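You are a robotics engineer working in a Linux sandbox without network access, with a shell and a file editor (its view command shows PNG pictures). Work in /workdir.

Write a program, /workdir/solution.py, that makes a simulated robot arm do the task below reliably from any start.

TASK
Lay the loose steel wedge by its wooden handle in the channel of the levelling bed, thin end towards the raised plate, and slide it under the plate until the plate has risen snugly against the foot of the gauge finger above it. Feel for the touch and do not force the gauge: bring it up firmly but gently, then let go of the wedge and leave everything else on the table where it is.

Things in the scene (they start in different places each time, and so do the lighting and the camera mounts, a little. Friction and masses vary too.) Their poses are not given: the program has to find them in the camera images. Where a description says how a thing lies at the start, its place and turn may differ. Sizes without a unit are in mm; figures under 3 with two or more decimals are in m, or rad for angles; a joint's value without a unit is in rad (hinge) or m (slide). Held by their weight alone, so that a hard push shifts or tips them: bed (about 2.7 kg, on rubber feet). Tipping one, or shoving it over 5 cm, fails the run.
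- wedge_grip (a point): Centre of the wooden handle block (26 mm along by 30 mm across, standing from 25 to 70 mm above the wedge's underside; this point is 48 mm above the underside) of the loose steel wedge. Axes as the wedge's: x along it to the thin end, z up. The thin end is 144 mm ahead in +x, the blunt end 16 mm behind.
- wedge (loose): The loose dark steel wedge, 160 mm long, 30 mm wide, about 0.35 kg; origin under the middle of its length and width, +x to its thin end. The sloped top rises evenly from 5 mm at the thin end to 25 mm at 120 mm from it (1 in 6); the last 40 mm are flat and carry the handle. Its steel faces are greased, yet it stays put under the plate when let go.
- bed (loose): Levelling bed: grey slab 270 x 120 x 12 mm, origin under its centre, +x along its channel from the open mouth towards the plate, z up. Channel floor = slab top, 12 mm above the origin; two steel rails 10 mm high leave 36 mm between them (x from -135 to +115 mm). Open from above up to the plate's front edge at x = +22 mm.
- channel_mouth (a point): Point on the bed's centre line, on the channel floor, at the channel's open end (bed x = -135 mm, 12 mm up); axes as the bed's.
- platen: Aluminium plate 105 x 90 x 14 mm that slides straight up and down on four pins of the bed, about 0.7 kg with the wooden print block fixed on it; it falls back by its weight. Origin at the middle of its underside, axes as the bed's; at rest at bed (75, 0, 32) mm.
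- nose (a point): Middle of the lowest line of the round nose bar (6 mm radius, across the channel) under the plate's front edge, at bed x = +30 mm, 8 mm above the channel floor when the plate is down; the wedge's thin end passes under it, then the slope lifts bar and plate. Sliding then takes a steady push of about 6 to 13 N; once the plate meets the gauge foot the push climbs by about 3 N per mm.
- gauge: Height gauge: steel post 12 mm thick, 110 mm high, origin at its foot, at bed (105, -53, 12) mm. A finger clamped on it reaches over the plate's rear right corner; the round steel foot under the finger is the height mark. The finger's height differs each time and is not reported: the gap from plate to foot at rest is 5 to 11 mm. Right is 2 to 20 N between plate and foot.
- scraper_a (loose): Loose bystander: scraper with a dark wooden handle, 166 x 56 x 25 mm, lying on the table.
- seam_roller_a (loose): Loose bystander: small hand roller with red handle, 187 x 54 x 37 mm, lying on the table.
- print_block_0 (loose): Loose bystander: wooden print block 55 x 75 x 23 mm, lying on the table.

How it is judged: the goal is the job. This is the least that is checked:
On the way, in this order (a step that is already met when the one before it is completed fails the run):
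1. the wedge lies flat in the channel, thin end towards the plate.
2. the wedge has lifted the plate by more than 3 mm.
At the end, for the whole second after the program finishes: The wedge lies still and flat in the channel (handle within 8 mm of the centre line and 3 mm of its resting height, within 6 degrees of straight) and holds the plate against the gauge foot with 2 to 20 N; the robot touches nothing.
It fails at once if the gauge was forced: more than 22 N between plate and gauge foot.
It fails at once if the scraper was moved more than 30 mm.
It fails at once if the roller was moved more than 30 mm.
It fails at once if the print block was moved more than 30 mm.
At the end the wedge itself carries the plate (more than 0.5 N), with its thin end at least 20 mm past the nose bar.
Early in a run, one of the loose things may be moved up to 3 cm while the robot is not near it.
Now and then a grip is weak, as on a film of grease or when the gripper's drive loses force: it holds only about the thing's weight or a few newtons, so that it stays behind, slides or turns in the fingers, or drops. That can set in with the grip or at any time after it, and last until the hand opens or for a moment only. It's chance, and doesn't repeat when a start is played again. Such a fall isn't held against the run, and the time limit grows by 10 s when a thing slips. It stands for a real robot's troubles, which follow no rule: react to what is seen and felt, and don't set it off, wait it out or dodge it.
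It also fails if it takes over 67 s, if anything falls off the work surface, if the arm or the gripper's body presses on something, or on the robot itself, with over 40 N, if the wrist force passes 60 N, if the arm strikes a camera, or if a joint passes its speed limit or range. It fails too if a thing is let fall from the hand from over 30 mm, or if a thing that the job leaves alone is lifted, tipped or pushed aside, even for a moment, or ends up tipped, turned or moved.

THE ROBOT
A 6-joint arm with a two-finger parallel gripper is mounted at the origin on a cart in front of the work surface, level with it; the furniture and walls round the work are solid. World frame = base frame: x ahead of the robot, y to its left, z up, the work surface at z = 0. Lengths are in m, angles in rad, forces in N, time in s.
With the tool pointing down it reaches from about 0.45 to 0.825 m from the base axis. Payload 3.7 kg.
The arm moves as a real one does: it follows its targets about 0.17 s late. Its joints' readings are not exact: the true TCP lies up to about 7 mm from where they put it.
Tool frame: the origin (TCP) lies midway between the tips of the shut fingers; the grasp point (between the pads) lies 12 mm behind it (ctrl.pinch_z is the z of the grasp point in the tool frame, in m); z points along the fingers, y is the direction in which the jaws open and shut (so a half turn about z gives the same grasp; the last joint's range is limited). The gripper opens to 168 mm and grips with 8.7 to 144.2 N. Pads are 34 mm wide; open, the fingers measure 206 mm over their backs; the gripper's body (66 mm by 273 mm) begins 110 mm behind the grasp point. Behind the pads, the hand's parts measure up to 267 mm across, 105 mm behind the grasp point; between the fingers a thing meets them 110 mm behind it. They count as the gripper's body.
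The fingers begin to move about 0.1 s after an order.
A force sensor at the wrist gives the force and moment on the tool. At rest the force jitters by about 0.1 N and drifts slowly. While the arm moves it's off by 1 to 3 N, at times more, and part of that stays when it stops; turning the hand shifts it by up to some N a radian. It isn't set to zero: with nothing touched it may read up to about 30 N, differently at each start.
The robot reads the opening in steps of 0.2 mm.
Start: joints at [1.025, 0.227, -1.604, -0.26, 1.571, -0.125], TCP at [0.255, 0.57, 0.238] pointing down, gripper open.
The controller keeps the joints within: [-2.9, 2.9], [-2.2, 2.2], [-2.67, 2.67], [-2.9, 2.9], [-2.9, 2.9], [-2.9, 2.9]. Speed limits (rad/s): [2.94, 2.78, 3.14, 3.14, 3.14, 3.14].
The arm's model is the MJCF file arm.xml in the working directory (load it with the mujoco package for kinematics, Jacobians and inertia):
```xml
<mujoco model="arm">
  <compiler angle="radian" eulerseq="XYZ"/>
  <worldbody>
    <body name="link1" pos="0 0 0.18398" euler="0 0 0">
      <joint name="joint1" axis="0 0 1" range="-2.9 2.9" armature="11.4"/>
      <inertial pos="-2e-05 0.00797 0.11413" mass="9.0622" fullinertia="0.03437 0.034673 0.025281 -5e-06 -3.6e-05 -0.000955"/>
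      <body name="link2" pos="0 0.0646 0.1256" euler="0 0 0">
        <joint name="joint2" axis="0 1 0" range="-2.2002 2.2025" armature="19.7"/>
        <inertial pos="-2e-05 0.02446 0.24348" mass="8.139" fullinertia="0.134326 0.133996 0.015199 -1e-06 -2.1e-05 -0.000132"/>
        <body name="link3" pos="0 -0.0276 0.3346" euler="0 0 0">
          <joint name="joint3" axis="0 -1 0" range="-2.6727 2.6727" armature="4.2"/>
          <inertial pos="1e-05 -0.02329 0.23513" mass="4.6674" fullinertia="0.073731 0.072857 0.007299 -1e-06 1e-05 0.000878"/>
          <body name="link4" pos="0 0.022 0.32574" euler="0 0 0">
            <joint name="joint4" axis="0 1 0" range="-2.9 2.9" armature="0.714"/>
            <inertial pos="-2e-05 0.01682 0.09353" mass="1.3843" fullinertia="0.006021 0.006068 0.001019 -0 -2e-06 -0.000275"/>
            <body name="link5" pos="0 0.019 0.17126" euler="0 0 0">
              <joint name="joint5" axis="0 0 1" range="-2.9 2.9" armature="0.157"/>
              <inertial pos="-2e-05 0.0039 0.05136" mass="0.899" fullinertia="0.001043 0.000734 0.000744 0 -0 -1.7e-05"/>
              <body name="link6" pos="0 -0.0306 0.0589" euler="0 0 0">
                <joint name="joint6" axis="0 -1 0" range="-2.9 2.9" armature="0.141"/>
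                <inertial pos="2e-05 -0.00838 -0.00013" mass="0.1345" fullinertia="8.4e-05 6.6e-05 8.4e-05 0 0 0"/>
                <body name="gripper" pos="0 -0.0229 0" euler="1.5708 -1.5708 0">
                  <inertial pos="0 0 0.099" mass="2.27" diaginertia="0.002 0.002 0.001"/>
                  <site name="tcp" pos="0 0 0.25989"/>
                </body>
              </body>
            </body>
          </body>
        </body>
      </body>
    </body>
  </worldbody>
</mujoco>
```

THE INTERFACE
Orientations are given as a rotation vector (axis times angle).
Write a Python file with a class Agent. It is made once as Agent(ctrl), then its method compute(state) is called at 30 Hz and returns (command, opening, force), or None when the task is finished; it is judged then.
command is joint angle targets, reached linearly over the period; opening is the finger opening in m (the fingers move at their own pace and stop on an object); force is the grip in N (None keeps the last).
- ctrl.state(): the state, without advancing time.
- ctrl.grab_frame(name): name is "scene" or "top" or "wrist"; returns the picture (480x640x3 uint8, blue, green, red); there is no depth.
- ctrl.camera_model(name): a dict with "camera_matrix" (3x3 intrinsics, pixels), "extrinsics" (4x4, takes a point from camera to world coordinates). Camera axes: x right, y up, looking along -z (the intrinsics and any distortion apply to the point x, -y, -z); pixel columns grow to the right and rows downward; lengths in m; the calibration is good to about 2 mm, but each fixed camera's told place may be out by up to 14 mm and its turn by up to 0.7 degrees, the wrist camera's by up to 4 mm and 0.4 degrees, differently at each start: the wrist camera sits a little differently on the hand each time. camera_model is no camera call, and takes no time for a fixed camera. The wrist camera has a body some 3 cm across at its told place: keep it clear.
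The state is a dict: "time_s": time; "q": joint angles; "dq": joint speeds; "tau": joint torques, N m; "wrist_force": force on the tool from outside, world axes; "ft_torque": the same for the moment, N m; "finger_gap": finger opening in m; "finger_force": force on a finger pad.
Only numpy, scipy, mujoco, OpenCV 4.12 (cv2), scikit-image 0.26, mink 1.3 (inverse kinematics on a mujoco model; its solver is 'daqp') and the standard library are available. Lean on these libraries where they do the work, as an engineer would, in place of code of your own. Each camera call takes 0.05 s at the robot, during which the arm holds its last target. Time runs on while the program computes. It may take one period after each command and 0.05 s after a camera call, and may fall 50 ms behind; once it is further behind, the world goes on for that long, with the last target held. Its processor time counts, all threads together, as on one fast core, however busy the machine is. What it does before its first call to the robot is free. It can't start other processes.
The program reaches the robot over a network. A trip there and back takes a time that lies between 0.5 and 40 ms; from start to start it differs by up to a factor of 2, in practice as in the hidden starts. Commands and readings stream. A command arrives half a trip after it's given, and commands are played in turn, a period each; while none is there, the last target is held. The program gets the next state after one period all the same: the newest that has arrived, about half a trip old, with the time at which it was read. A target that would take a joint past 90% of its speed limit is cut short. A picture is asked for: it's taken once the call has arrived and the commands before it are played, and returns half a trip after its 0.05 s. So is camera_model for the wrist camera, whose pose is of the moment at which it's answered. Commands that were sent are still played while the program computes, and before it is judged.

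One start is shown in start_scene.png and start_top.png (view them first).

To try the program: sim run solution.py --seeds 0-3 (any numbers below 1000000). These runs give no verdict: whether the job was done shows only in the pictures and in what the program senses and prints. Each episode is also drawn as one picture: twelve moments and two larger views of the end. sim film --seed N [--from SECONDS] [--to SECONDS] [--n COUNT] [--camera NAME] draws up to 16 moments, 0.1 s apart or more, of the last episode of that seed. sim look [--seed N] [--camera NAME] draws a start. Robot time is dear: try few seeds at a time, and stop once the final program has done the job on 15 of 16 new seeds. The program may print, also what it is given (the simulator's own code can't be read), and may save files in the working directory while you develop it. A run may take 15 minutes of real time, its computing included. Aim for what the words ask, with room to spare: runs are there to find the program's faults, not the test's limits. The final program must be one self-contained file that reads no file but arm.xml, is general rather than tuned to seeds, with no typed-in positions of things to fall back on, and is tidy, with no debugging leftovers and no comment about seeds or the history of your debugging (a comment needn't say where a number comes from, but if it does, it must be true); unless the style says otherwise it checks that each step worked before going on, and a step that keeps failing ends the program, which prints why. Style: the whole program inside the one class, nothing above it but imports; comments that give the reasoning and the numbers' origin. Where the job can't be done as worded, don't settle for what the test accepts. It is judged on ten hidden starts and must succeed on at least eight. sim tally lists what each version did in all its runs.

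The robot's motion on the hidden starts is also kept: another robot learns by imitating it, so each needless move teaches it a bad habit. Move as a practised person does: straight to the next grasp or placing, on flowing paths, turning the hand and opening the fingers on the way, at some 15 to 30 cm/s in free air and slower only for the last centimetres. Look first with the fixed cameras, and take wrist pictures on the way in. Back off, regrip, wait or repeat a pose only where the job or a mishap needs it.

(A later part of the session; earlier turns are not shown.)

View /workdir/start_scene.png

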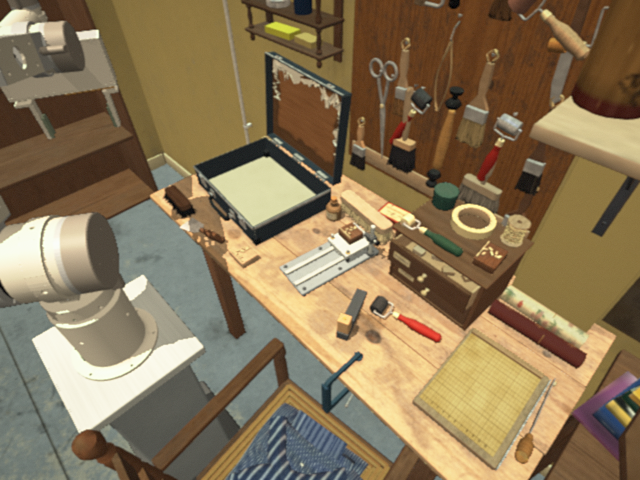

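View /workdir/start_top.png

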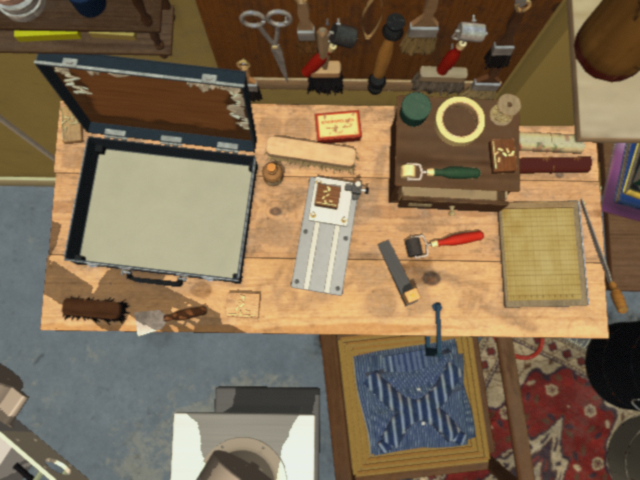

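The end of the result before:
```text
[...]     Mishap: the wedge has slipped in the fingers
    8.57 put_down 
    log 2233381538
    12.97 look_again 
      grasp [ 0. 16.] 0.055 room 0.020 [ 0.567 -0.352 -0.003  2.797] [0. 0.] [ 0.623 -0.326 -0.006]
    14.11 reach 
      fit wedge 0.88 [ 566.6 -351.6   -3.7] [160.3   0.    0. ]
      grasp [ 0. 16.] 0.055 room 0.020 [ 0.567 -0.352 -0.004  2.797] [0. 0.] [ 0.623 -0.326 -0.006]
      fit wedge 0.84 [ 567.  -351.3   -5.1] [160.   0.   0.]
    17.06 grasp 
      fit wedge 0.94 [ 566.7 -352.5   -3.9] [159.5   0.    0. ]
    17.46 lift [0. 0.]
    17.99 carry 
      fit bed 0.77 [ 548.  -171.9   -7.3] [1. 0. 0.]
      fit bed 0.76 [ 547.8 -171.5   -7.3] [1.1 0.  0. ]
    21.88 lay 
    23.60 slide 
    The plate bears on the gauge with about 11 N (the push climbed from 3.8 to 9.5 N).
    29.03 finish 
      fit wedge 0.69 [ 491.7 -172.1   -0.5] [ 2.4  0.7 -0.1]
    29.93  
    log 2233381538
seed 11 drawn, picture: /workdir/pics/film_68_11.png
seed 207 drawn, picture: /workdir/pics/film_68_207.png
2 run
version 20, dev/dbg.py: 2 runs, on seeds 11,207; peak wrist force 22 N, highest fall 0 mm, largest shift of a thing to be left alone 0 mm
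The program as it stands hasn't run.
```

```bash
cd /workdir; python - <<'E'
import pickle,numpy as np
np.set_printoptions(suppress=True,precision=2)
for tag in('2233381538','2233381229'):
    L=pickle.load(open(f'dev/log/{tag}.pkl','rb'))[0]
    i=max(range(len(L)),key=lambda i:abs(L[i]['dq']).max())
    for l in L[i-6:i+7:3]: print('%.2f'%l['time_s'],l['ph'],l['dq'],l['target'])
E
```

```text
13.47 look_again [ 0.11 -0.83  0.38  1.78 -0.3  -0.01] [ 0.53 -0.35  0.14 -3.48  0.3   0.  ]
13.57 look_again [ 0.14 -0.87  0.71  2.28 -0.38  0.  ] [ 0.53 -0.35  0.15 -3.48  0.2   0.  ]
13.68 look_again [ 0.15 -0.62  1.03  2.43 -0.41  0.04] [ 0.53 -0.36  0.16 -3.48  0.11  0.  ]
13.78 look_again [ 0.14 -0.25  1.17  2.22 -0.37  0.06] [ 0.53 -0.36  0.16 -3.48  0.05  0.  ]
13.88 look_again [ 0.11  0.02  1.07  1.74 -0.29  0.06] [ 0.53 -0.36  0.17 -3.48  0.01  0.  ]
8.95 carry [-0.17 -0.98 -0.12  1.76  0.33 -1.5 ] [ 0.46 -0.28  0.13  0.41 -0.7   0.  ]
9.05 carry [-0.12 -0.98  0.02  1.92  0.21 -1.5 ] [ 0.45 -0.27  0.13  0.52 -0.7   0.  ]
9.15 carry [-0.07 -0.88  0.18  1.98  0.09 -1.47] [ 0.44 -0.25  0.13  0.62 -0.7   0.  ]
9.25 carry [-0.02 -0.71  0.32  1.91 -0.   -1.41] [ 0.43 -0.24  0.13  0.73 -0.7   0.  ]
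9.35 carry [ 0.02 -0.51  0.41  1.76 -0.1  -1.34] [ 0.42 -0.23  0.13  0.84 -0.7   0.  ]
```

```bash
cd /workdir; PYTHONPATH=dev:$PYTHONPATH python - <<'E'
from ed import *
rep("""        return 0.7 + max(np.linalg.norm(way[:3]) / speed, np.linalg.norm(way[3:]) / spin)
""","""        turn = np.linalg.norm(way[3:] * (1, 2, 2))    # tilting swings the fourth joint about twice as far
        return 0.7 + max(np.linalg.norm(way[:3]) / speed, turn / spin)
""")
save()
E
python dev/lint.py; diff dev/v13.py solution.py
```

```text
undefined set() unused {'compute'} longest 119
37c37
<     LEAST_ROOM = 0.005    # between gripper and chest of drawers; 30 mm is sought
---
>     LEAST_ROOM = 0.001    # between the gripper and the boxes drawn round the chest of drawers; 30 mm is sought
107a108,111
>                     if self.held_askew():     # good enough for carrying, but not for a straight push
>                         yield from self.let_go()
>                         yield from self.reach()
>                         yield from self.grasp()
193c197,198
<         if self.in_channel(self.wedge):
---
>         between_rails = self.in_channel(self.wedge)
>         if between_rails:
203,205c208,211
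<         if not 0.023 < self.width < 0.033:
<             raise self.Mishap("the fingers did not close on the 26 x 30 mm handle")
<         view = self.see_wedge(0.012, (-2, 0, 2))
---
>         if not 0.023 < self.width < 0.038:    # 26 mm by its ends, 30 by its sides, up to 37 askew
>             raise self.Mishap("the fingers did not close on the handle")
>         # Between the rails it can hardly have shifted, and a wide search could take their edges for its own.
>         view = self.see_wedge(0.003, (0,)) if between_rails else self.see_wedge(0.012, (-2, 0, 2))
331a338,339
>             while self.room(self.finger_points(look, self.OPENING)) < 0.025:
>                 look[0] -= 0.01       # back from the chest
420a429,432
>     def held_askew(self):
>         """Whether the pads are over 4 degrees from square, and so have only two corners of the handle."""
>         return abs(self.held[1, :2]).min() > 0.07
> 
436a449,452
>         turns = {np.pi / 2: 0.0, -np.pi / 2: 0.0, 0.0: 0.6}
>         # The last joint falls 0.5 rad short of a full turn, so the sides may have to be taken askew.
>         # That is the last resort: on two corners the wedge may swing square to the pads.
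>         turns.update({skew: 12 + 4 * abs(skew) for skew in (-0.36, -0.24, -0.12, 0.12, 0.24, 0.36)})
438c454
<         for turn, lean in itertools.product(np.radians((0, 90, -90)), np.radians(range(-48, 49, 8))):
---
>         for turn, lean in itertools.product(turns, np.radians(range(-48, 49, 8))):
442c458
<                 cost = sum(tilt + tilt ** 2 for tilt in tilts) / 2 + 0.6 * (turn == 0)
---
>                 cost = sum(tilt + tilt ** 2 for tilt in tilts) / 2 + turns[turn]
456a473,475
>             # The fingers have to go where the handle is, so at need they may use up the boxes' margin.
>             room = self.room(self.finger_points(pick, self.OPENING))
>             cost += (max(0.0, 0.008 - room) / 0.01) ** 2 if room > -0.009 else np.inf
472a492,496
>     def finger_points(self, pose, gap):
>         """Points along the fingers' edges, with the pads the gap apart."""
>         x, side, z = np.mgrid[-0.017:0.017:2j, -1:1:5j, -0.012:0.108:9j].reshape(3, -1)
>         return self.apply(self.frame(pose), np.c_[x, side * (gap / 2 + 0.013 + 0.11 * z), z])
> 
475,479c499,503
<         # Boxes measured in pictures, a few mm too large: the chest with the tools on it, its open
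<         # drawer, and the gauge with its clamp.
<         obstacles = ((self.chest, (0.004, -0.3, 0), (0.3, 0.005, 0.23)),
<                      (self.chest, (-0.029, -0.3, 0), (0.3, -0.005, 0.167)),
<                      (self.bed, (0.09, -0.08, 0), (0.12, -0.04, 0.122)))
---
>         # Boxes judged from pictures, a few mm too large: the chest with the tools on it, its open
>         # top drawer, its two knobs, and the gauge with its clamp.
>         chest = (((0.004, -0.3, 0), (0.3, 0.005, 0.23)), ((-0.026, -0.3, 0.09), (0.3, -0.005, 0.172)),
>                  ((-0.045, -0.133, 0.127), (0, -0.113, 0.147)), ((-0.016, -0.133, 0.045), (0.01, -0.113, 0.065)))
>         gauge = (((0.09, -0.08, 0), (0.12, -0.04, 0.122)),)
481,483c505,508
<         for pose, low, high in obstacles:
<             local = self.apply(np.linalg.inv(self.frame(pose)), points)
<             beyond = np.maximum(low - local, local - high)
---
>         for pose, boxes in ((self.chest, chest), (self.bed, gauge)):
>             local = self.apply(np.linalg.inv(self.frame(pose)), points).T.copy()
>             boxes = np.array(boxes)[..., None]
>             beyond = np.maximum(boxes[:, 0] - local, local - boxes[:, 1])
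495c520,521
<             return self.room(np.vstack([blade, self.body_points(pose)]))
---
>             return np.array([self.room(np.vstack([blade, self.finger_points(pose, self.width)])),
>                              self.room(self.body_points(pose))])
497c523
<         needed = min(0.025, room_at(0, 0), room_at(1, 0))
---
>         needed = np.minimum(room_at(0, 0), room_at(1, 0)).clip(max=0.025)
499c525
<             if all(room_at(share, bow) >= needed for share in np.arange(0.1, 1, 0.1)):
---
>             if all((room_at(share, bow) >= needed).all() for share in np.arange(0.1, 1, 0.1)):
504,505c530,531
<         """The shortest slide that frees the thin end, if it lies under the roller's handle or fork."""
<         wedge = self.frame(self.wedge)
---
>         """The shortest slide that frees the thin end from under the roller, or the handle from under the drawer."""
>         wedge, pick = self.frame(self.wedge), self.hand_on_wedge(hold)
509,519c535,537
<         # A thing is red, or grey beside the wedge, or thin and bright over it; small specks are knots.
<         greyness = view.grey / self.table_level(view, self.wedge)
<         wire = view.light > 1.5 * cv2.morphologyEx(view.light, cv2.MORPH_OPEN, np.ones((9, 9)))
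<         things = (greyness < 0.7) | (greyness > 1.3) & (wire | ~own)
<         things &= cv2.dilate(view.hidden, np.ones((11, 11))) == 0
<         count, labels = cv2.connectedComponents(things.astype(np.uint8))
<         rows, columns = np.nonzero(np.bincount(labels[things & ~own], minlength=count)[labels] > 100)
<         # The roller's axis is about 16 mm above the table.
<         points = self.unproject(view, np.c_[columns, rows], self.wedge[2] + 0.016)
<         points = self.apply(np.linalg.inv(wedge), points)[:, :2]
<         points = points[(abs(points - (0.04, 0)) < (0.125, 0.045)).all(1)]
---
>         points, body = self.neighbours(view, own), self.body_points(pick)
>         grasped = np.vstack([self.finger_points(pick, 0.03), self.apply(wedge, self.handle)])
>         rising = np.vstack([grasped + (0, 0, share * self.CARRY_Z) for share in (0.5, 1.0)])
526,527c544,546
<         thin = 0.085      # only from here on is the blade thin enough (15 mm) to get under anything
<         if overlap(0, thin, self.TIP, 0.003) < 4 and overlap(0, thin, self.TIP, 0.005) < 60:
---
>         thin = 0.085      # only from here on is the blade thin enough (15 mm) to get under the roller
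>         tip_free = overlap(0, thin, self.TIP, 0.003) < 4 and overlap(0, thin, self.TIP, 0.005) < 60
>         if tip_free and self.room(rising) > 0:
529d547
<         body = self.body_points(self.hand_on_wedge(hold))
532c550,551
<             if self.room(body + wedge[:3, :2] @ shift) < self.LEAST_ROOM:
---
>             way = wedge[:3, :2] @ shift
>             if self.room(body + way) < self.LEAST_ROOM:
535,541c554,563
<             in_the_way = sum(overlap(share * np.array(shift), -0.016, thin, 0.004) for share in (0.5, 1.0))
<             # Straight back is safest: the blade only gets thinner under whatever is above it.
<             return above + in_the_way + np.abs(shift) @ (700, 1800)
< 
<         shifts = [(-back, side) for back in np.arange(0, 0.061, 0.005) for side in np.linspace(-0.02, 0.02, 9)
<                   if abs(side) < back + 0.011]
<         return wedge[:2, :2] @ min(shifts, key=cost)
---
>             above += 10000 * max(0.0, 0.002 - self.room(rising + way))    # a mm of drawer counts as ten points
>             return above + sum(overlap(share * np.array(shift), -0.016, thin, 0.004) for share in (0.5, 1.0))
> 
>         # Lengthwise is safest: the blade sweeps the least of the table.
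>         shifts = itertools.product(np.arange(-0.06, 0.041, 0.005), np.arange(-0.03, 0.031, 0.005))
>         best_cost, best = np.inf, np.zeros(2)
>         for effort, shift in sorted((np.abs(shift) @ (700, 1800), shift) for shift in shifts):
>             if effort < best_cost and (total := effort + cost(shift)) < best_cost:
>                 best_cost, best = total, shift
>         return wedge[:2, :2] @ best
572c594,595
<         return 0.7 + max(np.linalg.norm(way[:3]) / speed, np.linalg.norm(way[3:]) / spin)
---
>         turn = np.linalg.norm(way[3:] * (1, 2, 2))    # tilting swings the fourth joint about twice as far
>         return 0.7 + max(np.linalg.norm(way[:3]) / speed, turn / spin)
837a861,874
> 
>     def neighbours(self, view, own):
>         """Points of the things on the table round the wedge (whose pixels are `own`), in its frame."""
>         # A thing is red, or grey beside the wedge, or thin and bright over it; small specks are knots.
>         greyness = view.grey / self.table_level(view, self.wedge)
>         wire = view.light > 1.5 * cv2.morphologyEx(view.light, cv2.MORPH_OPEN, np.ones((9, 9)))
>         things = (greyness < 0.7) | (greyness > 1.3) & (wire | ~own)
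>         things &= cv2.dilate(view.hidden, np.ones((11, 11))) == 0
>         count, labels = cv2.connectedComponents(things.astype(np.uint8))
>         rows, columns = np.nonzero(np.bincount(labels[things & ~own], minlength=count)[labels] > 100)
>         # The roller's axis is about 16 mm above the table.
>         points = self.unproject(view, np.c_[columns, rows], self.wedge[2] + 0.016)
>         points = self.apply(np.linalg.inv(self.frame(self.wedge)), points)[:, :2]
>         return points[(abs(points - (0.055, 0)) < (0.14, 0.055)).all(1)]
```

```bash
cd /workdir; sim run solution.py --seeds 300-303 | grep -v drawn; sim tally | tail -1; python dev/ends.py 300 301 302 303
```

View /workdir/dev/e.png

```text
seed 300: ran (21.85 s, 0.28 s of it while the program computed)
  peaks (forces smoothed over 0.04 s; joint_speed as a share of its limit): {'wrist_N': 20.36, 'joint_speed': 0.49}
  printed:
    The plate bears on the gauge with about 11 N (the push climbed from 4.1 to 10.8 N).
seed 301: ran (18.83 s, 0.3 s of it while the program computed)
  peaks (forces smoothed over 0.04 s; joint_speed as a share of its limit): {'wrist_N': 19.89, 'joint_speed': 0.23}
  printed:
    The plate bears on the gauge with about 11 N (the push climbed from 4.4 to 11.1 N).
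seed 302: ran (17.96 s, 0.28 s of it while the program computed)
  peaks (forces smoothed over 0.04 s; joint_speed as a share of its limit): {'wrist_N': 24.45, 'joint_speed': 0.24}
  printed:
    The plate bears on the gauge with about 11 N (the push climbed from 5.1 to 12.9 N).
seed 303: ran (19.66 s, 0.28 s of it while the program computed)
  peaks (forces smoothed over 0.04 s; joint_speed as a share of its limit): {'wrist_N': 17.48, 'joint_speed': 0.28}
  printed:
    The plate bears on the gauge with about 11 N (the push climbed from 3.5 to 9.1 N).
4 run
version 21, solution.py as it stands: 4 runs, on seeds 300-303; peak wrist force 24 N, highest fall 0 mm, largest shift of a thing to be left alone 0 mm
```

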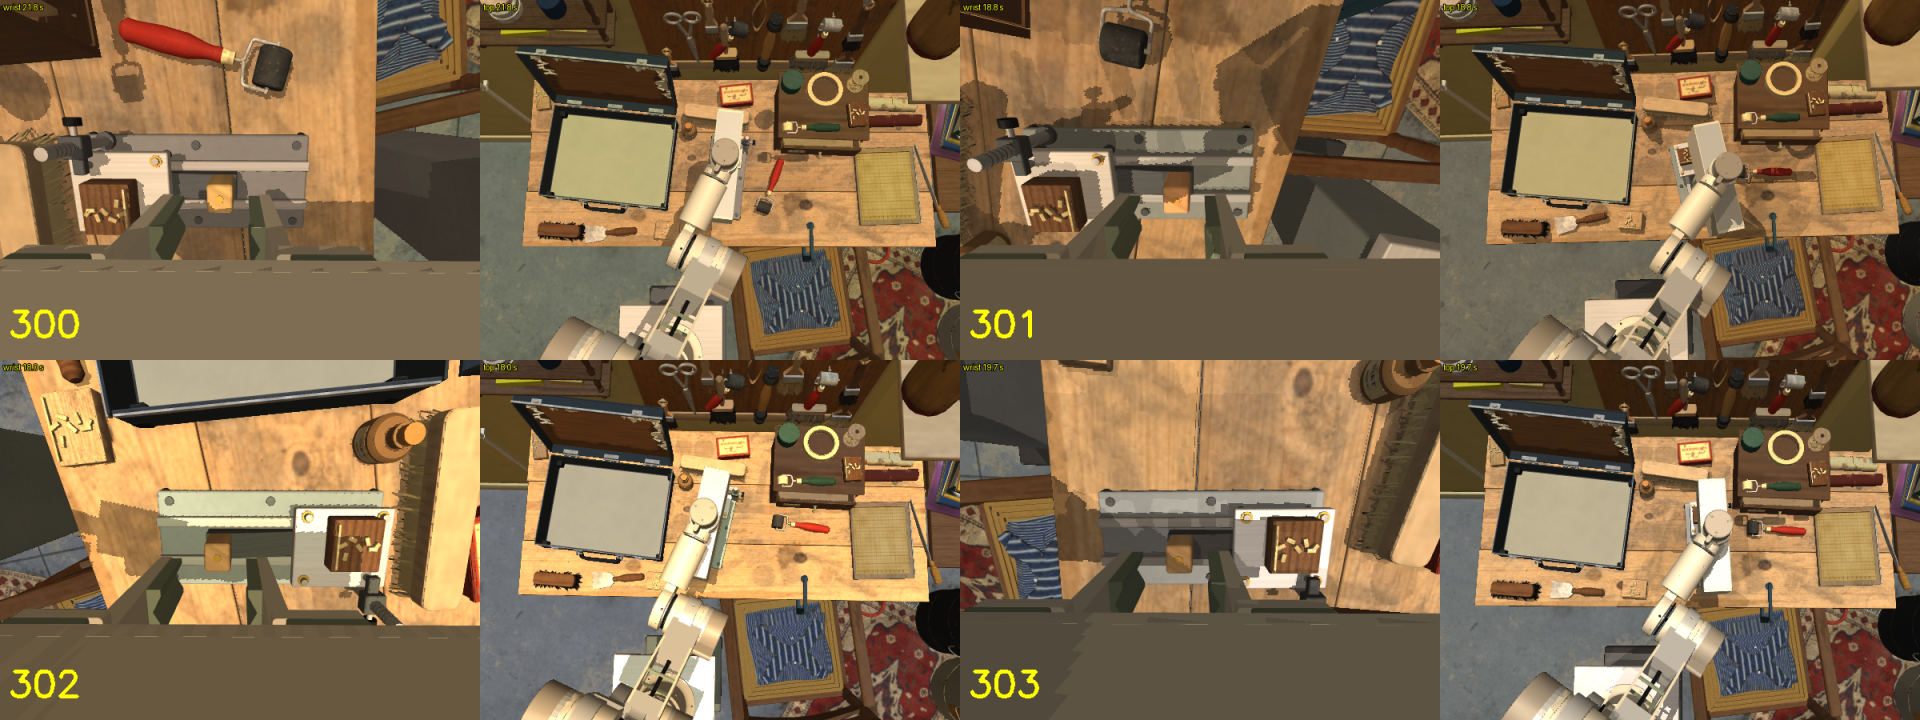

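```bash
cd /workdir; sim run solution.py --seeds 304-307 | grep -v drawn; sim tally | tail -1; python dev/ends.py 304 305 306 307
```

View /workdir/dev/e.png

```text
seed 304: ran (18.78 s, 0.27 s of it while the program computed)
  peaks (forces smoothed over 0.04 s; joint_speed as a share of its limit): {'wrist_N': 16.77, 'joint_speed': 0.44}
  printed:
    The plate bears on the gauge with about 11 N (the push climbed from 3.9 to 9.5 N).
seed 305: ran (19.22 s, 0.28 s of it while the program computed)
  peaks (forces smoothed over 0.04 s; joint_speed as a share of its limit): {'wrist_N': 24.21, 'joint_speed': 0.28}
  printed:
    The plate bears on the gauge with about 11 N (the push climbed from 5.1 to 13.0 N).
seed 306: ran (17.73 s, 0.38 s of it while the program computed)
  peaks (forces smoothed over 0.04 s; joint_speed as a share of its limit): {'wrist_N': 20.59, 'joint_speed': 0.21}
  printed:
    The plate bears on the gauge with about 11 N (the push climbed from 4.3 to 11.1 N).
seed 307: ran (26.34 s, 0.99 s of it while the program computed)
  peaks (forces smoothed over 0.04 s; joint_speed as a share of its limit): {'wrist_N': 20.57, 'joint_speed': 0.41}
  printed:
    Mishap: the grip feels too weak to carry the wedge
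    The plate bears on the gauge with about 11 N (the push climbed from 4.5 to 11.4 N).
4 run
version 21, solution.py as it stands: 8 runs, on seeds 300-307; peak wrist force 24 N, highest fall 0 mm, largest shift of a thing to be left alone 1 mm
```

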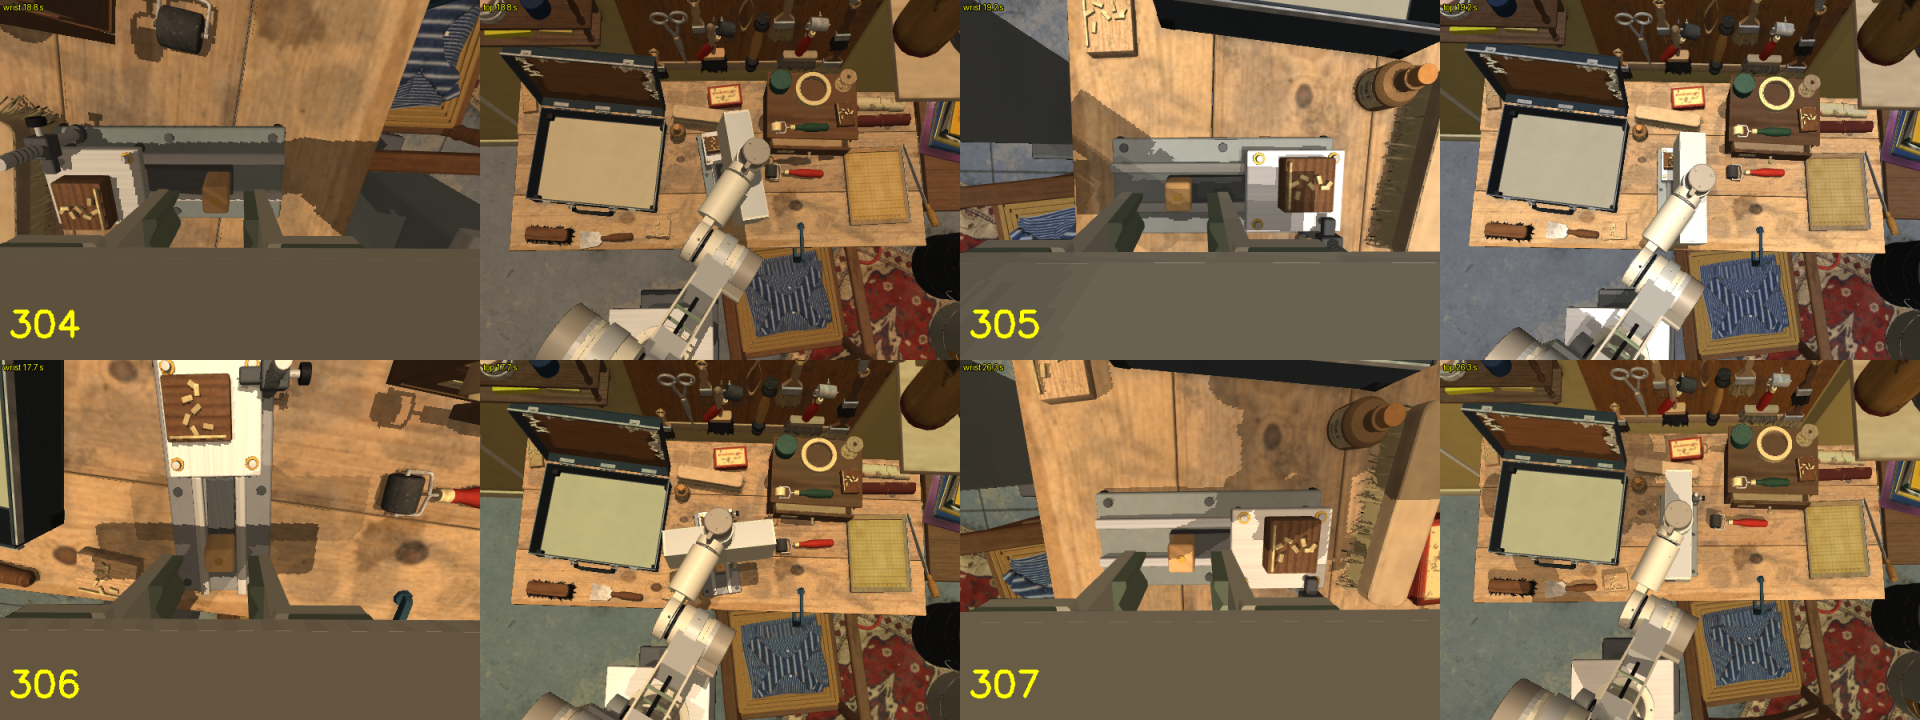

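```bash
cd /workdir; sim run solution.py --seeds 308-311 | grep -v drawn; sim tally | tail -1; python dev/ends.py 308 309 310 311
```

View /workdir/dev/e.png

```text
seed 308: ran (18.64 s, 0.3 s of it while the program computed)
  peaks (forces smoothed over 0.04 s; joint_speed as a share of its limit): {'wrist_N': 24.65, 'joint_speed': 0.23}
  printed:
    The plate bears on the gauge with about 11 N (the push climbed from 5.5 to 13.8 N).
seed 309: ran (22.92 s, 0.31 s of it while the program computed)
  peaks (forces smoothed over 0.04 s; joint_speed as a share of its limit): {'wrist_N': 18.18, 'joint_speed': 0.55}
  printed:
    The plate bears on the gauge with about 11 N (the push climbed from 4.4 to 11.1 N).
seed 310: ran (21.9 s, 0.38 s of it while the program computed)
  peaks (forces smoothed over 0.04 s; joint_speed as a share of its limit): {'wrist_N': 28.91, 'joint_speed': 0.42}
  printed:
    The plate bears on the gauge with about 11 N (the push climbed from 6.4 to 16.1 N).
seed 311: stopped at 9.33 s: the arm or the gripper's body pressed on something with over 40 N (9.33 s, 0.5 s of it while the program computed)
  peaks (forces smoothed over 0.04 s; joint_speed as a share of its limit): {'wrist_N': 15.65, 'joint_speed': 0.62}
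4 run
version 21, solution.py as it stands: 12 runs, on seeds 300-311; peak wrist force 29 N, highest fall 0 mm, largest shift of a thing to be left alone 1 mm
```

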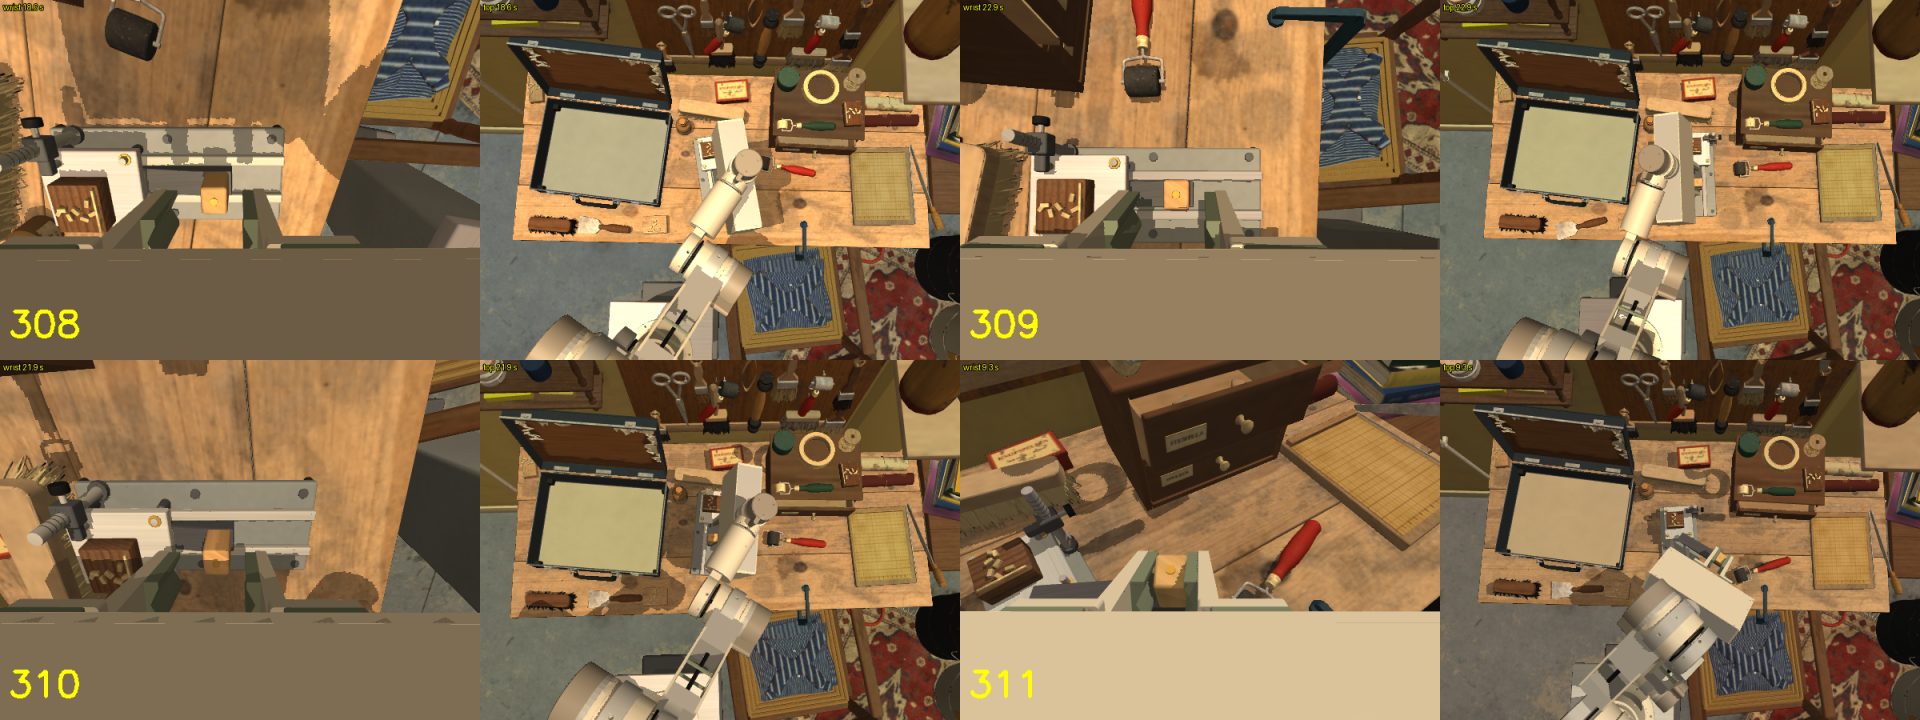

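```bash
cd /workdir; cp $(sim film --seed 311 --from 8.4 --to 9.33 --n 4 --camera scene | cut -d' ' -f2) dev/a.png; for c in top scene; do cp $(sim look --seed 311 --camera $c | cut -d' ' -f2) dev/looks/${c}_311.png; done; sed -i 's/+\[108,207\]/+[108,207,311]/' dev/t13.py; python dev/t13.py | grep 311; cat > dev/t20.py <<'E'
from t4 import *
R=np.load('dev/R.npy');A=Agent(C(0));A.state=D['st'];A.q=A.state['q'].copy();A.target=T0=A.pose_of(A.hand());A.survey();np.set_printoptions(precision=2,linewidth=170)
o=[]
for r in R:
    A.wedge,A.chest,A.bed=r[7:13],r[13:19],r[19:25];A.target=T0.copy();A.q=A.state['q'].copy();A.strokes=[]
    H=A.choose_grasp();p=A.hand_on_wedge(H);A.held=np.linalg.inv(H);A.width=.03;A.target=p+[0,0,.068,0,0,0];b=A.bearing(p)
    A.q=A.joints(A.target,np.r_[b,A.q[1:5],b-p[3]],12);over=A.hand_over_bed(A.held,.008,.068);bow=A.carry_bow(over);A.move(over,A.time_to(over,.25),bow);Q=[];X=[]
    while A.strokes: Q.append(A.command()[0]);X.append(A.arm.data.xpos[4].copy())
    Q=np.array(Q);X=np.array(X);o.append((r[0],*r[4:6],bow[0],Q[:,1].min(),Q[:,2].min(),Q[:,3].max(),Q[:,3].min(),np.hypot(*X[:,:2].T).min(),X[:,2].min(),Q[:,4].min(),Q[:,4].max()))
o=np.array(o);print(o[o[:,5].argsort()][:16])
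for f in sorted(glob.glob('dev/log/2*.pkl')):
    Q=np.array([l['q'] for l in pickle.load(open(f,'rb'))[0]]);i=Q[:,2].argmin()
    if Q[i,2]<-2.4: A.hand(Q[i]);print(f,Q[i],np.hypot(*A.arm.data.xpos[4][:2]).round(3),A.arm.data.xpos[4][2].round(3))
E
python dev/t20.py
```

View /workdir/dev/a.png

```text
 [ 311.      -0.105   -0.016  108.931  -90.     -48.       0.057]
[[311.   -90.   -48.    -0.     0.35  -2.66  -1.29  -2.9    0.15   0.15   0.74   2.4 ]
 [ 42.   -90.   -32.    -0.     0.17  -2.63  -0.64  -2.21   0.17   0.26   1.03   2.13]
 [ 19.   -90.   -48.    -0.     0.15  -2.59  -0.41  -2.89   0.16   0.15   0.73   2.41]
 [ 24.   -90.   -48.    -0.     0.43  -2.59  -0.16  -2.84   0.17   0.15   0.74   2.41]
 [ 28.   -90.   -16.    -0.    -0.13  -2.57  -0.5   -1.3    0.18   0.37   1.31   1.85]
 [ 33.   -90.   -16.    -0.    -0.14  -2.57  -0.89  -1.37   0.18   0.35   1.3    1.83]
 [ 11.    90.   -40.    -0.    -0.04  -2.53  -0.02  -2.15   0.21   0.22   1.45   2.27]
 [ 45.   -90.    -8.    -0.    -0.23  -2.52  -0.6   -0.96   0.18   0.41   1.45   1.71]
 [ 21.    90.     0.    -0.    -0.23  -2.5   -0.69  -0.74   0.18   0.42   1.57   1.57]
 [ 51.    90.   -24.    -0.02  -0.09  -2.5   -0.41  -1.61   0.21   0.31   1.47   1.99]
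 [ 15.   -90.   -24.    -0.     0.06  -2.48  -0.74  -1.68   0.22   0.31   1.15   1.98]
 [  6.    90.   -32.    -0.     0.    -2.45  -0.2   -1.85   0.23   0.26   1.58   2.13]
 [ 39.   -90.    -8.    -0.    -0.08  -2.45  -0.63  -1.01   0.21   0.39   1.44   1.71]
 [ 40.   -90.   -16.    -0.     0.02  -2.44  -0.62  -1.34   0.23   0.35   1.29   1.85]
 [ 52.   -90.     0.    -0.    -0.15  -2.44  -0.7   -0.74   0.2    0.42   1.57   1.57]
 [ 29.    90.     0.    -0.    -0.13  -2.43  -0.71  -0.74   0.21   0.42   1.57   1.57]]
dev/log/2183322944.pkl [-0.41  0.17 -2.46 -1.09  1.4   1.39] 0.223 0.356
dev/log/2183323287.pkl [-0.38 -0.16 -2.52 -1.04  1.61 -0.15] 0.186 0.411
dev/log/2190208221.pkl [-0.62  0.03 -2.52 -0.9   1.73  1.14] 0.2 0.374
dev/log/2190208899.pkl [ 0.01  0.4  -2.67 -1.83  0.97  1.05] 0.164 0.293
dev/log/2190210648.pkl [-0.66  0.04 -2.48 -0.86  1.72 -2.13] 0.21 0.378
dev/log/2194116229.pkl [-0.59  0.1  -2.51 -1.04  1.57 -0.5 ] 0.208 0.362
dev/log/2194116439.pkl [-0.17  0.28 -2.67 -1.97  1.37  0.32] 0.164 0.312
dev/log/2194118746.pkl [-0.32  0.06 -2.63 -1.16  1.22  1.44] 0.173 0.35
dev/log/2194184872.pkl [-0.59  0.02 -2.53 -0.98  1.57  0.86] 0.198 0.374
dev/log/2197609605.pkl [-0.13 -0.13 -2.63 -1.35  1.46  0.25] 0.163 0.38
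dev/log/2197610523.pkl [-0.52  0.1  -2.48 -1.01  1.57 -1.91] 0.214 0.367
dev/log/2197611019.pkl [-0.59  0.14 -2.47 -1.05  1.57 -2.06] 0.219 0.359
dev/log/2197885119.pkl [-0.58  0.11 -2.5  -1.04  1.57 -2.02] 0.21 0.361
dev/log/2197893956.pkl [-0.59  0.03 -2.46 -0.82  1.67 -2.34] 0.217 0.386
dev/log/2200105717.pkl [-0.64 -0.18 -2.42 -0.58  1.68 -2.25] 0.204 0.438
dev/log/2200106058.pkl [-0.57 -0.15 -2.47 -0.74  1.57 -2.03] 0.198 0.42
dev/log/2200106124.pkl [-0.49  0.14 -2.46 -1.03  1.57 -1.95] 0.222 0.362
dev/log/2200106916.pkl [-0.64 -0.2  -2.44 -0.59  1.69 -2.13] 0.198 0.436
dev/log/2206784089.pkl [-0.57  0.09 -2.51 -1.04  1.57 -2.05] 0.206 0.362
dev/log/2206789745.pkl [-0.53  0.03 -2.52 -0.91  1.72  1.22] 0.201 0.375
dev/log/2206790126.pkl [-0.75  0.06 -2.45 -0.85  1.68 -2.27] 0.221 0.381
dev/log/2210794617.pkl [-0.42  0.04 -2.56 -1.03  1.57  1.35] 0.191 0.364
dev/log/2210794997.pkl [-0.59  0.14 -2.47 -1.05  1.57 -2.06] 0.22 0.359
dev/log/2223184252.pkl [-0.19 -0.18 -2.54 -1.12  1.57  0.01] 0.179 0.407
dev/log/2225817456.pkl [-0.57  0.06 -2.43 -0.81  1.48 -0.71] 0.226 0.386
dev/log/2231814352.pkl [-0.14  0.17 -2.67 -1.86  1.38  0.3 ] 0.163 0.328
dev/log/2231814885.pkl [-0.49  0.05 -2.58 -1.13  1.45  1.04] 0.186 0.36
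dev/log/2233381229.pkl [-0.17  0.23 -2.67 -1.92  1.36  0.32] 0.164 0.319
```

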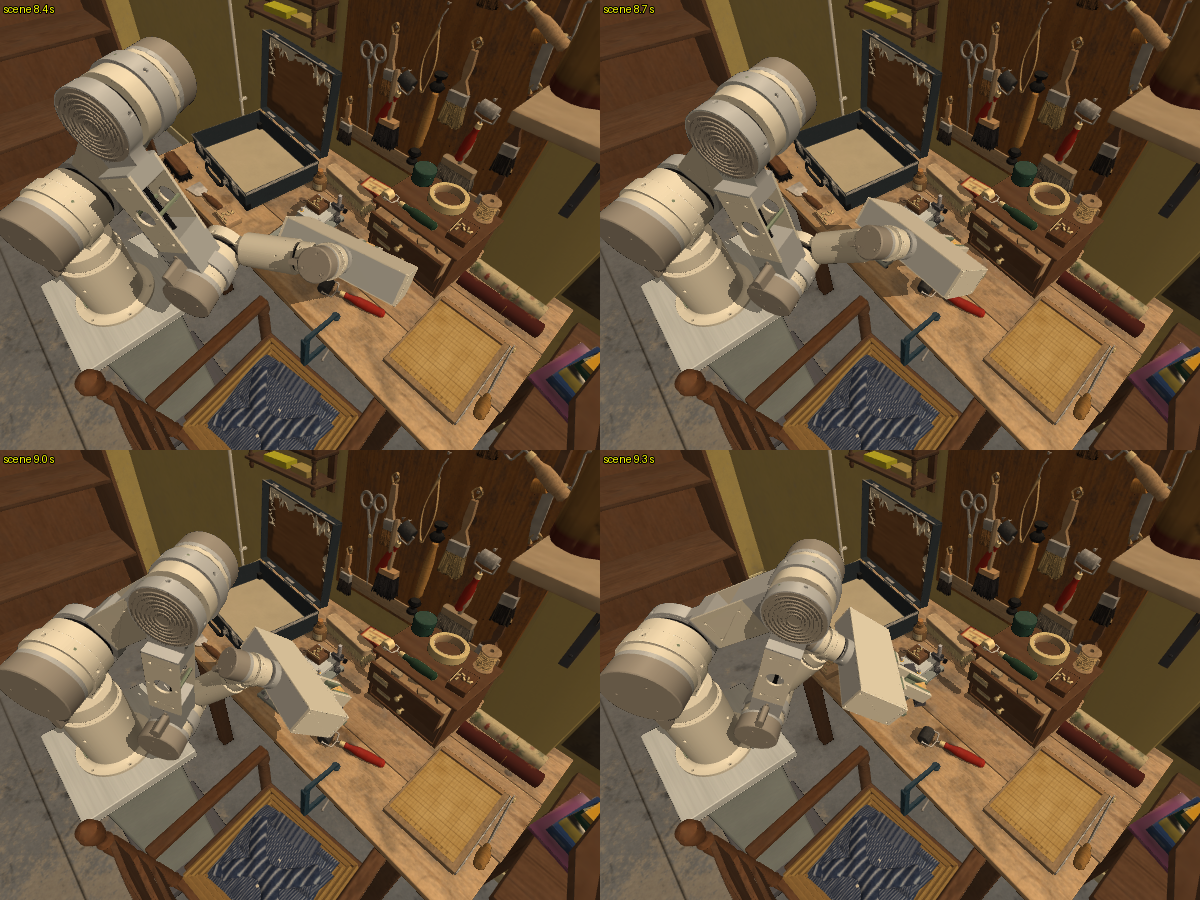

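```bash
cd /workdir; cp solution.py dev/v21.py; PYTHONPATH=dev:$PYTHONPATH python - <<'E'
from ed import *
between("    def carry_bow(self, end):","    def find_way_out(",'''    def carry_bow(self, end):
        """The least bow of the path that keeps blade and gripper off the chest as they turn, and
        keeps the arm from folding up while a leaning hand has its back to the base."""
        start = self.goal()

        def margins(share, bow):
            """Each as a share of what is sought: 25 mm of room, 0.1 rad for the joints."""
            pose = start + share * (end - start)
            pose[:2] += 4 * share * (1 - share) * np.array(bow)
            blade = self.apply(self.frame(pose) @ self.held, self.blade)
            return np.array([self.room(np.vstack([blade, self.finger_points(pose, self.width)])) / 0.025,
                             self.room(self.body_points(pose)) / 0.025, self.spare(pose) / 0.1])

        needed = np.minimum(margins(0, 0), margins(1, 0)).clip(max=1)
        # Back from the chest, and out to the side on which the wedge lay.
        bows = itertools.product(np.arange(0, -0.09, -0.02), np.sign(start[1]) * np.arange(0, 0.16, 0.03))
        least, best = np.inf, None
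        for bow in sorted(bows, key=np.linalg.norm):
            lack = 0.0
            for share in (0.5, 0.3, 0.7, 0.4, 0.6, 0.2, 0.8, 0.1, 0.9):
                if (lack := max(lack, *(needed - margins(share, bow)))) >= least:
                    break
            else:
                least, best = lack, bow
                if least < 0.1:
                    break
        return best

''')
between("    def strain(self, pose):","    @staticmethod\n    def bearing",'''    def spare(self, pose):
        """How far the joints are from their limits at the pose; negative beyond them or out of reach."""
        bearing = self.bearing(pose)
        q = self.joints(pose, np.r_[bearing, self.q[1:5], bearing - pose[3]], rounds=7)
        if not np.allclose(self.hand(q), self.frame(pose), atol=1e-3):
            return -1.0
        # Within its range the fourth joint can fold the wrist onto the forearm; at 2.25 rad they
        # are still 0.18 m apart (arm.xml).
        return min(*(self.arm.model.jnt_range[:, 1] - abs(q)), 2.25 - abs(q[3]))

    def strain(self, pose):
        """A cost for joints within 0.25 rad of their limits; infinite within 0.05 rad."""
        spare = self.spare(pose)
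        return (max(0.0, 0.25 - spare) / 0.2) ** 2 if spare > 0.05 else np.inf

''')
rep("""        # A straight line may pass nearer the base than the arm's 0.45 m: bow it outwards.
""","""        # A straight line may pass nearer the base than the arm's 0.45 m: bow it outwards, the
        # more so as the hand leans.
""")
rep("least = min(0.47, np.hypot","least = min(0.47 + 0.15 * abs(hover[4]), np.hypot")
save()
E
cat > dev/mc.py <<'E'
from t4 import *
import importlib,multiprocessing as mp
M=importlib.import_module(sys.argv[1]);R=np.load('dev/R.npy')
class K(M.Agent):
    def see_wedge(s,*a): return None
    def find_way_out(s,*a): return np.zeros(2)
    def await_sight(s,p): yield from s.wait(.4)
A=K(C(0));A.state=dict(D['st']);A.q=q0=A.state['q'].copy();A.target=T0=A.pose_of(A.hand());A.survey();A.spotted=None
def one(i):
    g=np.random.default_rng(i);r=R[i%len(R)];A.wedge,A.chest,A.bed=r[7:13].copy(),r[13:19],r[19:25]
    while i>=len(R):
        c=A.apply(A.frame(r[7:13]),(.064,0,0))+np.r_[g.normal(0,.012,2),0];y=r[10]+g.normal(0,.35);A.wedge=np.r_[c-.064*np.r_[np.cos(y),np.sin(y),0],y,0,0];B=A.apply(A.frame(A.wedge),A.blade)
        if A.room(B)>.022 and A.apply(np.linalg.inv(A.frame(A.bed)),B)[:,1].max()<-.075: break
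    A.target=T0.copy();A.q=q0.copy();A.strokes=[];A.held=None;o=[i,np.degrees(A.wedge[3])%360]
    def stat(gen,blade=False):
        Q=[];m=[];t=0
        for k,c in enumerate(gen):
            Q.append(c[0])
            if k%3==0:
                P=A.finger_points(A.target,.03 if blade else .056);b=A.body_points(A.target)
                if blade: P=np.vstack([P,A.apply(A.frame(A.target)@A.held,np.mgrid[-.016:.144:17j,-.015:.015:3j,0:1].reshape(3,-1).T)])
                m.append((A.room(b),A.room(P),-b[b[:,1]>-.05,0].max(initial=0)))
        Q=np.array(Q);m=np.min(m,0);return [Q[:,2].min(),abs(Q[:,3]).max(),abs(Q[:,5]).max(),abs(np.diff(Q,axis=0)).max()*30/3.14,m[0]*1e3,m[1]*1e3,-m[2]]
    try: H=A.choose_grasp();o+=list(np.degrees(A.pose_of(H)[3:5]))+stat(A.reach())
    except A.GiveUp: return o+[np.nan]*19
    H=np.linalg.inv(A.frame(A.wedge))@A.frame(A.goal());A.target=A.goal()+[0,0,.068,0,0,0];A.strokes=[];A.held=np.linalg.inv(H);A.width=A.state['finger_gap']=.03;A.q=A.joints(A.target,A.q,5)
    over=A.hand_over_bed(A.held,.008,.068);t=time.process_time();bow=A.carry_bow(over);t=time.process_time()-t;A.move(over,A.time_to(over,.25),bow)
    return o+stat(A.play(),True)+[*bow,t]
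if __name__=='__main__':
    o=np.array(mp.Pool(4).map(one,range(int(sys.argv[2]))));np.set_printoptions(precision=2,linewidth=220,threshold=99999)
    print('gave up',o[np.isnan(o[:,2]),:2]);o=o[~np.isnan(o[:,2])]
    print('i yaw turn lean | reach q3 q4 q6 speed body fing xmax | carry same | bow t');print(o.min(0),o.max(0),np.median(o,0),sep='\n')
    bad=(o[:,4]<-2.64)|(o[:,11]<-2.64)|(o[:,5]>2.25)|(o[:,12]>2.25)|(o[:,6]>2.88)|(o[:,13]>2.88)|(o[:,7]>.8)|(o[:,14]>.8)|(o[:,8]<3)|(o[:,15]<3)|(o[:,9]<-3)|(o[:,16]<0)
    print(bad.sum(),'of',len(o),'skew',(abs(abs(o[:,2])-14)<10).sum());print(o[bad][:int(sys.argv[3])])
E
python dev/lint.py; python dev/mc.py v21 504 0; python dev/mc.py solution 504 50
```

```text
undefined set() unused {'compute'} longest 119
gave up [[171.   127.9 ]
 [234.   127.95]
 [486.   127.1 ]
 [502.   132.36]]
i yaw turn lean | reach q3 q4 q6 speed body fing xmax | carry same | bow t
[  0.     0.06 -90.   -48.    -2.74   0.5    0.13   0.2    2.54  -9.15   0.52  -2.73   0.42   0.58   0.11   7.83 -14.19   0.    -0.08   0.     0.  ]
[503.   359.7   90.    40.    -1.86   2.17   2.84   0.63 144.27 220.55   0.67  -1.74   3.05   2.84   1.07 135.1   85.74   0.63  -0.     0.     0.01]
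[251.5  227.49  90.     0.    -2.25   0.95   1.63   0.24  38.95  86.03   0.59  -2.38   0.74   2.16   0.4   64.95  50.84   0.     0.     0.     0.  ]
44 of 500 skew 18
[]
gave up [[171.   127.9 ]
 [234.   127.95]
 [486.   127.1 ]
 [502.   132.36]]
i yaw turn lean | reach q3 q4 q6 speed body fing xmax | carry same | bow t
[  0.     0.06 -90.   -48.    -2.53   0.51   0.13   0.18   0.38  -9.15   0.52  -2.66   0.42   0.58   0.11   7.83 -14.19   0.    -0.08  -0.15   0.01]
[503.   359.7   90.    40.    -1.79   2.13   2.84   0.55 144.27 220.55   0.77  -1.74   2.83   2.84   1.22 135.1   85.74   0.63   0.    -0.     0.14]
[251.5  227.49  90.     0.    -2.21   0.95   1.64   0.22  38.95  85.11   0.6   -2.38   0.74   2.15   0.4   64.61  50.84   0.     0.     0.     0.01]
36 of 500 skew 18
[[ 11.   220.72  90.   -32.    -2.41   1.92   0.44   0.21   4.4    0.74   0.64  -2.48   1.87   2.31   0.52  15.74  -3.16   0.     0.    -0.     0.01]
 [ 19.   130.79 -90.   -48.    -2.24   1.05   2.08   0.3   25.02  22.79   0.68  -2.55   2.66   1.93   1.18  54.92  25.56   0.59   0.    -0.15   0.09]
 [ 24.   132.65 -90.   -48.    -2.2    0.91   2.16   0.31  17.14  13.17   0.69  -2.58   2.63   2.03   0.73  55.58  45.02   0.56   0.    -0.15   0.1 ]
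 [ 61.   141.73  20.63  24.    -2.19   1.57   2.73   0.31  20.38   4.21   0.68  -2.08   1.39   2.73   0.49  32.59  -8.26   0.53  -0.04  -0.     0.03]
 [ 62.   108.93 -90.   -48.    -2.43   1.67   1.56   0.4   57.05  30.25   0.65  -2.65   2.7    1.44   0.89  75.06  10.28   0.54   0.    -0.15   0.08]
 [ 96.   140.63 -90.   -32.    -2.21   0.76   2.01   0.22  10.17  33.68   0.66  -2.65   2.06   1.92   0.77  22.46  39.99   0.55   0.    -0.15   0.1 ]
 [102.   136.18 -90.   -48.    -2.21   0.98   2.15   0.28  19.12  31.21   0.69  -2.57   2.68   2.02   1.02  47.65  37.77   0.57   0.    -0.15   0.1 ]
 [103.   133.5  -90.   -48.    -2.2    0.89   2.21   0.32   4.84   1.55   0.69  -2.47   2.58   2.09   1.16  54.23  35.79   0.63   0.    -0.15   0.09]
 [108.   158.42   0.    40.    -2.37   2.11   2.79   0.36  31.54   6.02   0.73  -2.2    1.97   2.79   0.58  19.46 -14.19   0.6   -0.04  -0.     0.03]
 [119.   148.73 -90.   -48.    -2.17   0.9    2.41   0.3    0.38  40.23   0.7   -2.54   2.72   2.31   0.65  46.15  59.21   0.57   0.    -0.15   0.09]
 [124.   119.46 -90.   -48.    -2.32   1.31   1.77   0.34  14.83  15.94   0.67  -2.62   2.67   1.58   0.81  44.72   1.24   0.55   0.    -0.15   0.09]
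 [137.   208.15   0.    32.    -1.85   0.97   1.69   0.21  10.17   2.57   0.73  -1.77   0.79   1.69   0.42  25.09  -0.28   0.57  -0.04  -0.     0.03]
 [154.   153.99 -90.   -32.    -2.18   0.72   2.17   0.22   3.61  55.08   0.67  -2.66   2.11   2.09   0.67  19.88  64.36   0.55   0.    -0.15   0.1 ]
 [158.   157.61  13.75  16.    -2.07   1.27   2.61   0.32  17.44  10.6    0.67  -2.11   1.09   2.61   0.48  30.36  -0.17   0.53  -0.04  -0.     0.03]
 [159.   123.03 -90.   -40.    -2.32   1.1    1.82   0.26  29.07  42.52   0.66  -2.65   2.46   1.68   1.02  58.62  33.13   0.55   0.    -0.15   0.08]
 [187.   143.78  20.63  24.    -2.22   1.6    2.72   0.31  27.18   9.34   0.68  -2.11   1.41   2.72   0.49  31.29  -5.09   0.54  -0.04  -0.     0.03]
 [188.   113.64 -90.   -48.    -2.35   1.45   1.65   0.35  23.95   7.06   0.66  -2.65   2.69   1.45   0.88  53.65  -5.47   0.54   0.    -0.15   0.09]
 [199.   239.02  90.   -32.    -2.42   1.85   0.16   0.2   17.14   0.17   0.61  -2.27   1.7    2.51   0.48  39.48  -4.71   0.     0.    -0.     0.01]
 [200.   210.58   0.    40.    -1.79   0.95   1.6    0.2    4.63  -5.87   0.77  -1.76   0.78   1.6    0.44  17.74 -12.86   0.58  -0.04  -0.     0.03]
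 [213.   127.71 -90.   -40.    -2.22   0.85   1.96   0.26  30.16  22.57   0.67  -2.58   2.33   1.85   0.65  58.69  50.55   0.56   0.    -0.15   0.11]
 [222.   129.22 -90.   -48.    -2.31   1.19   2.02   0.34  13.17  31.32   0.67  -2.64   2.78   1.85   1.22  42.93  28.88   0.55   0.    -0.15   0.09]
 [280.   143.07 -90.   -40.    -2.25   0.92   2.15   0.24  26.61  69.01   0.67  -2.66   2.56   2.03   0.88  56.26  76.05   0.55   0.    -0.15   0.1 ]
 [312.   166.68   0.    24.    -2.16   1.54   2.69   0.31  25.35   9.08   0.68  -2.04   1.37   2.69   0.49  23.83  -7.1    0.53  -0.02  -0.     0.02]
 [313.   134.   -13.75  32.    -2.29   1.83   2.73   0.4   10.05  -9.15   0.69  -2.17   1.66   2.73   0.5   19.44  -8.14   0.56  -0.04  -0.     0.03]
 [314.   109.68 -90.   -48.    -2.42   1.62   1.6    0.4   59.1   36.36   0.65  -2.65   2.71   1.44   0.9   78.39  13.81   0.54   0.    -0.15   0.09]
 [326.   212.23   0.    32.    -1.83   0.89   1.61   0.21   6.96   1.88   0.73  -1.74   0.71   1.61   0.4   19.51  -0.41   0.57  -0.02  -0.     0.02]
 [327.   222.03  90.   -32.    -2.4    1.91   0.46   0.21   2.54  -6.16   0.64  -2.47   1.87   2.2    0.48  15.77 -13.51   0.     0.    -0.     0.01]
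 [339.   138.37 -90.   -48.    -2.19   0.86   2.26   0.34   6.36   8.9    0.69  -2.58   2.65   2.15   0.73  45.72  44.71   0.56   0.    -0.15   0.1 ]
 [366.   202.11 -90.    16.    -2.08   1.19   2.44   0.27  28.76  -3.11   0.69  -2.33   1.     2.44   0.46  20.57   8.91   0.5   -0.08  -0.     0.04]
 [376.   163.96   0.    24.    -2.26   1.63   2.77   0.31  30.12  11.89   0.67  -2.17   1.44   2.77   0.5   38.62  -3.7    0.55  -0.04  -0.     0.03]
 [377.   130.19  -6.88  40.    -2.34   2.13   2.84   0.55   2.84  -3.67   0.69  -2.18   2.     2.84   0.62  12.14  -8.47   0.6   -0.02  -0.     0.02]
 [406.   136.91 -90.   -48.    -2.27   1.09   2.16   0.32  30.72  48.64   0.68  -2.64   2.83   2.     1.01  57.72  58.58   0.55   0.    -0.15   0.09]
 [411.   139.85 -90.   -40.    -2.21   0.86   2.09   0.24   5.16  21.26   0.68  -2.66   2.44   1.98   1.02  16.26  26.28   0.55   0.    -0.15   0.09]
 [452.   213.75  90.   -40.    -2.4    2.12   0.63   0.23   7.73  -3.03   0.65  -2.41   2.13   2.42   0.62  20.59  -3.61   0.     0.    -0.06   0.04]
 [460.   125.19 -90.   -40.    -2.27   1.02   1.84   0.24  29.64  39.67   0.66  -2.55   2.36   1.73   0.97  59.42  27.68   0.59   0.    -0.15   0.08]
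 [474.   134.93 -90.   -40.    -2.24   0.91   1.99   0.23   5.16  10.77   0.67  -2.66   2.42   1.86   1.01  15.37  13.66   0.55   0.    -0.15   0.1 ]]
```

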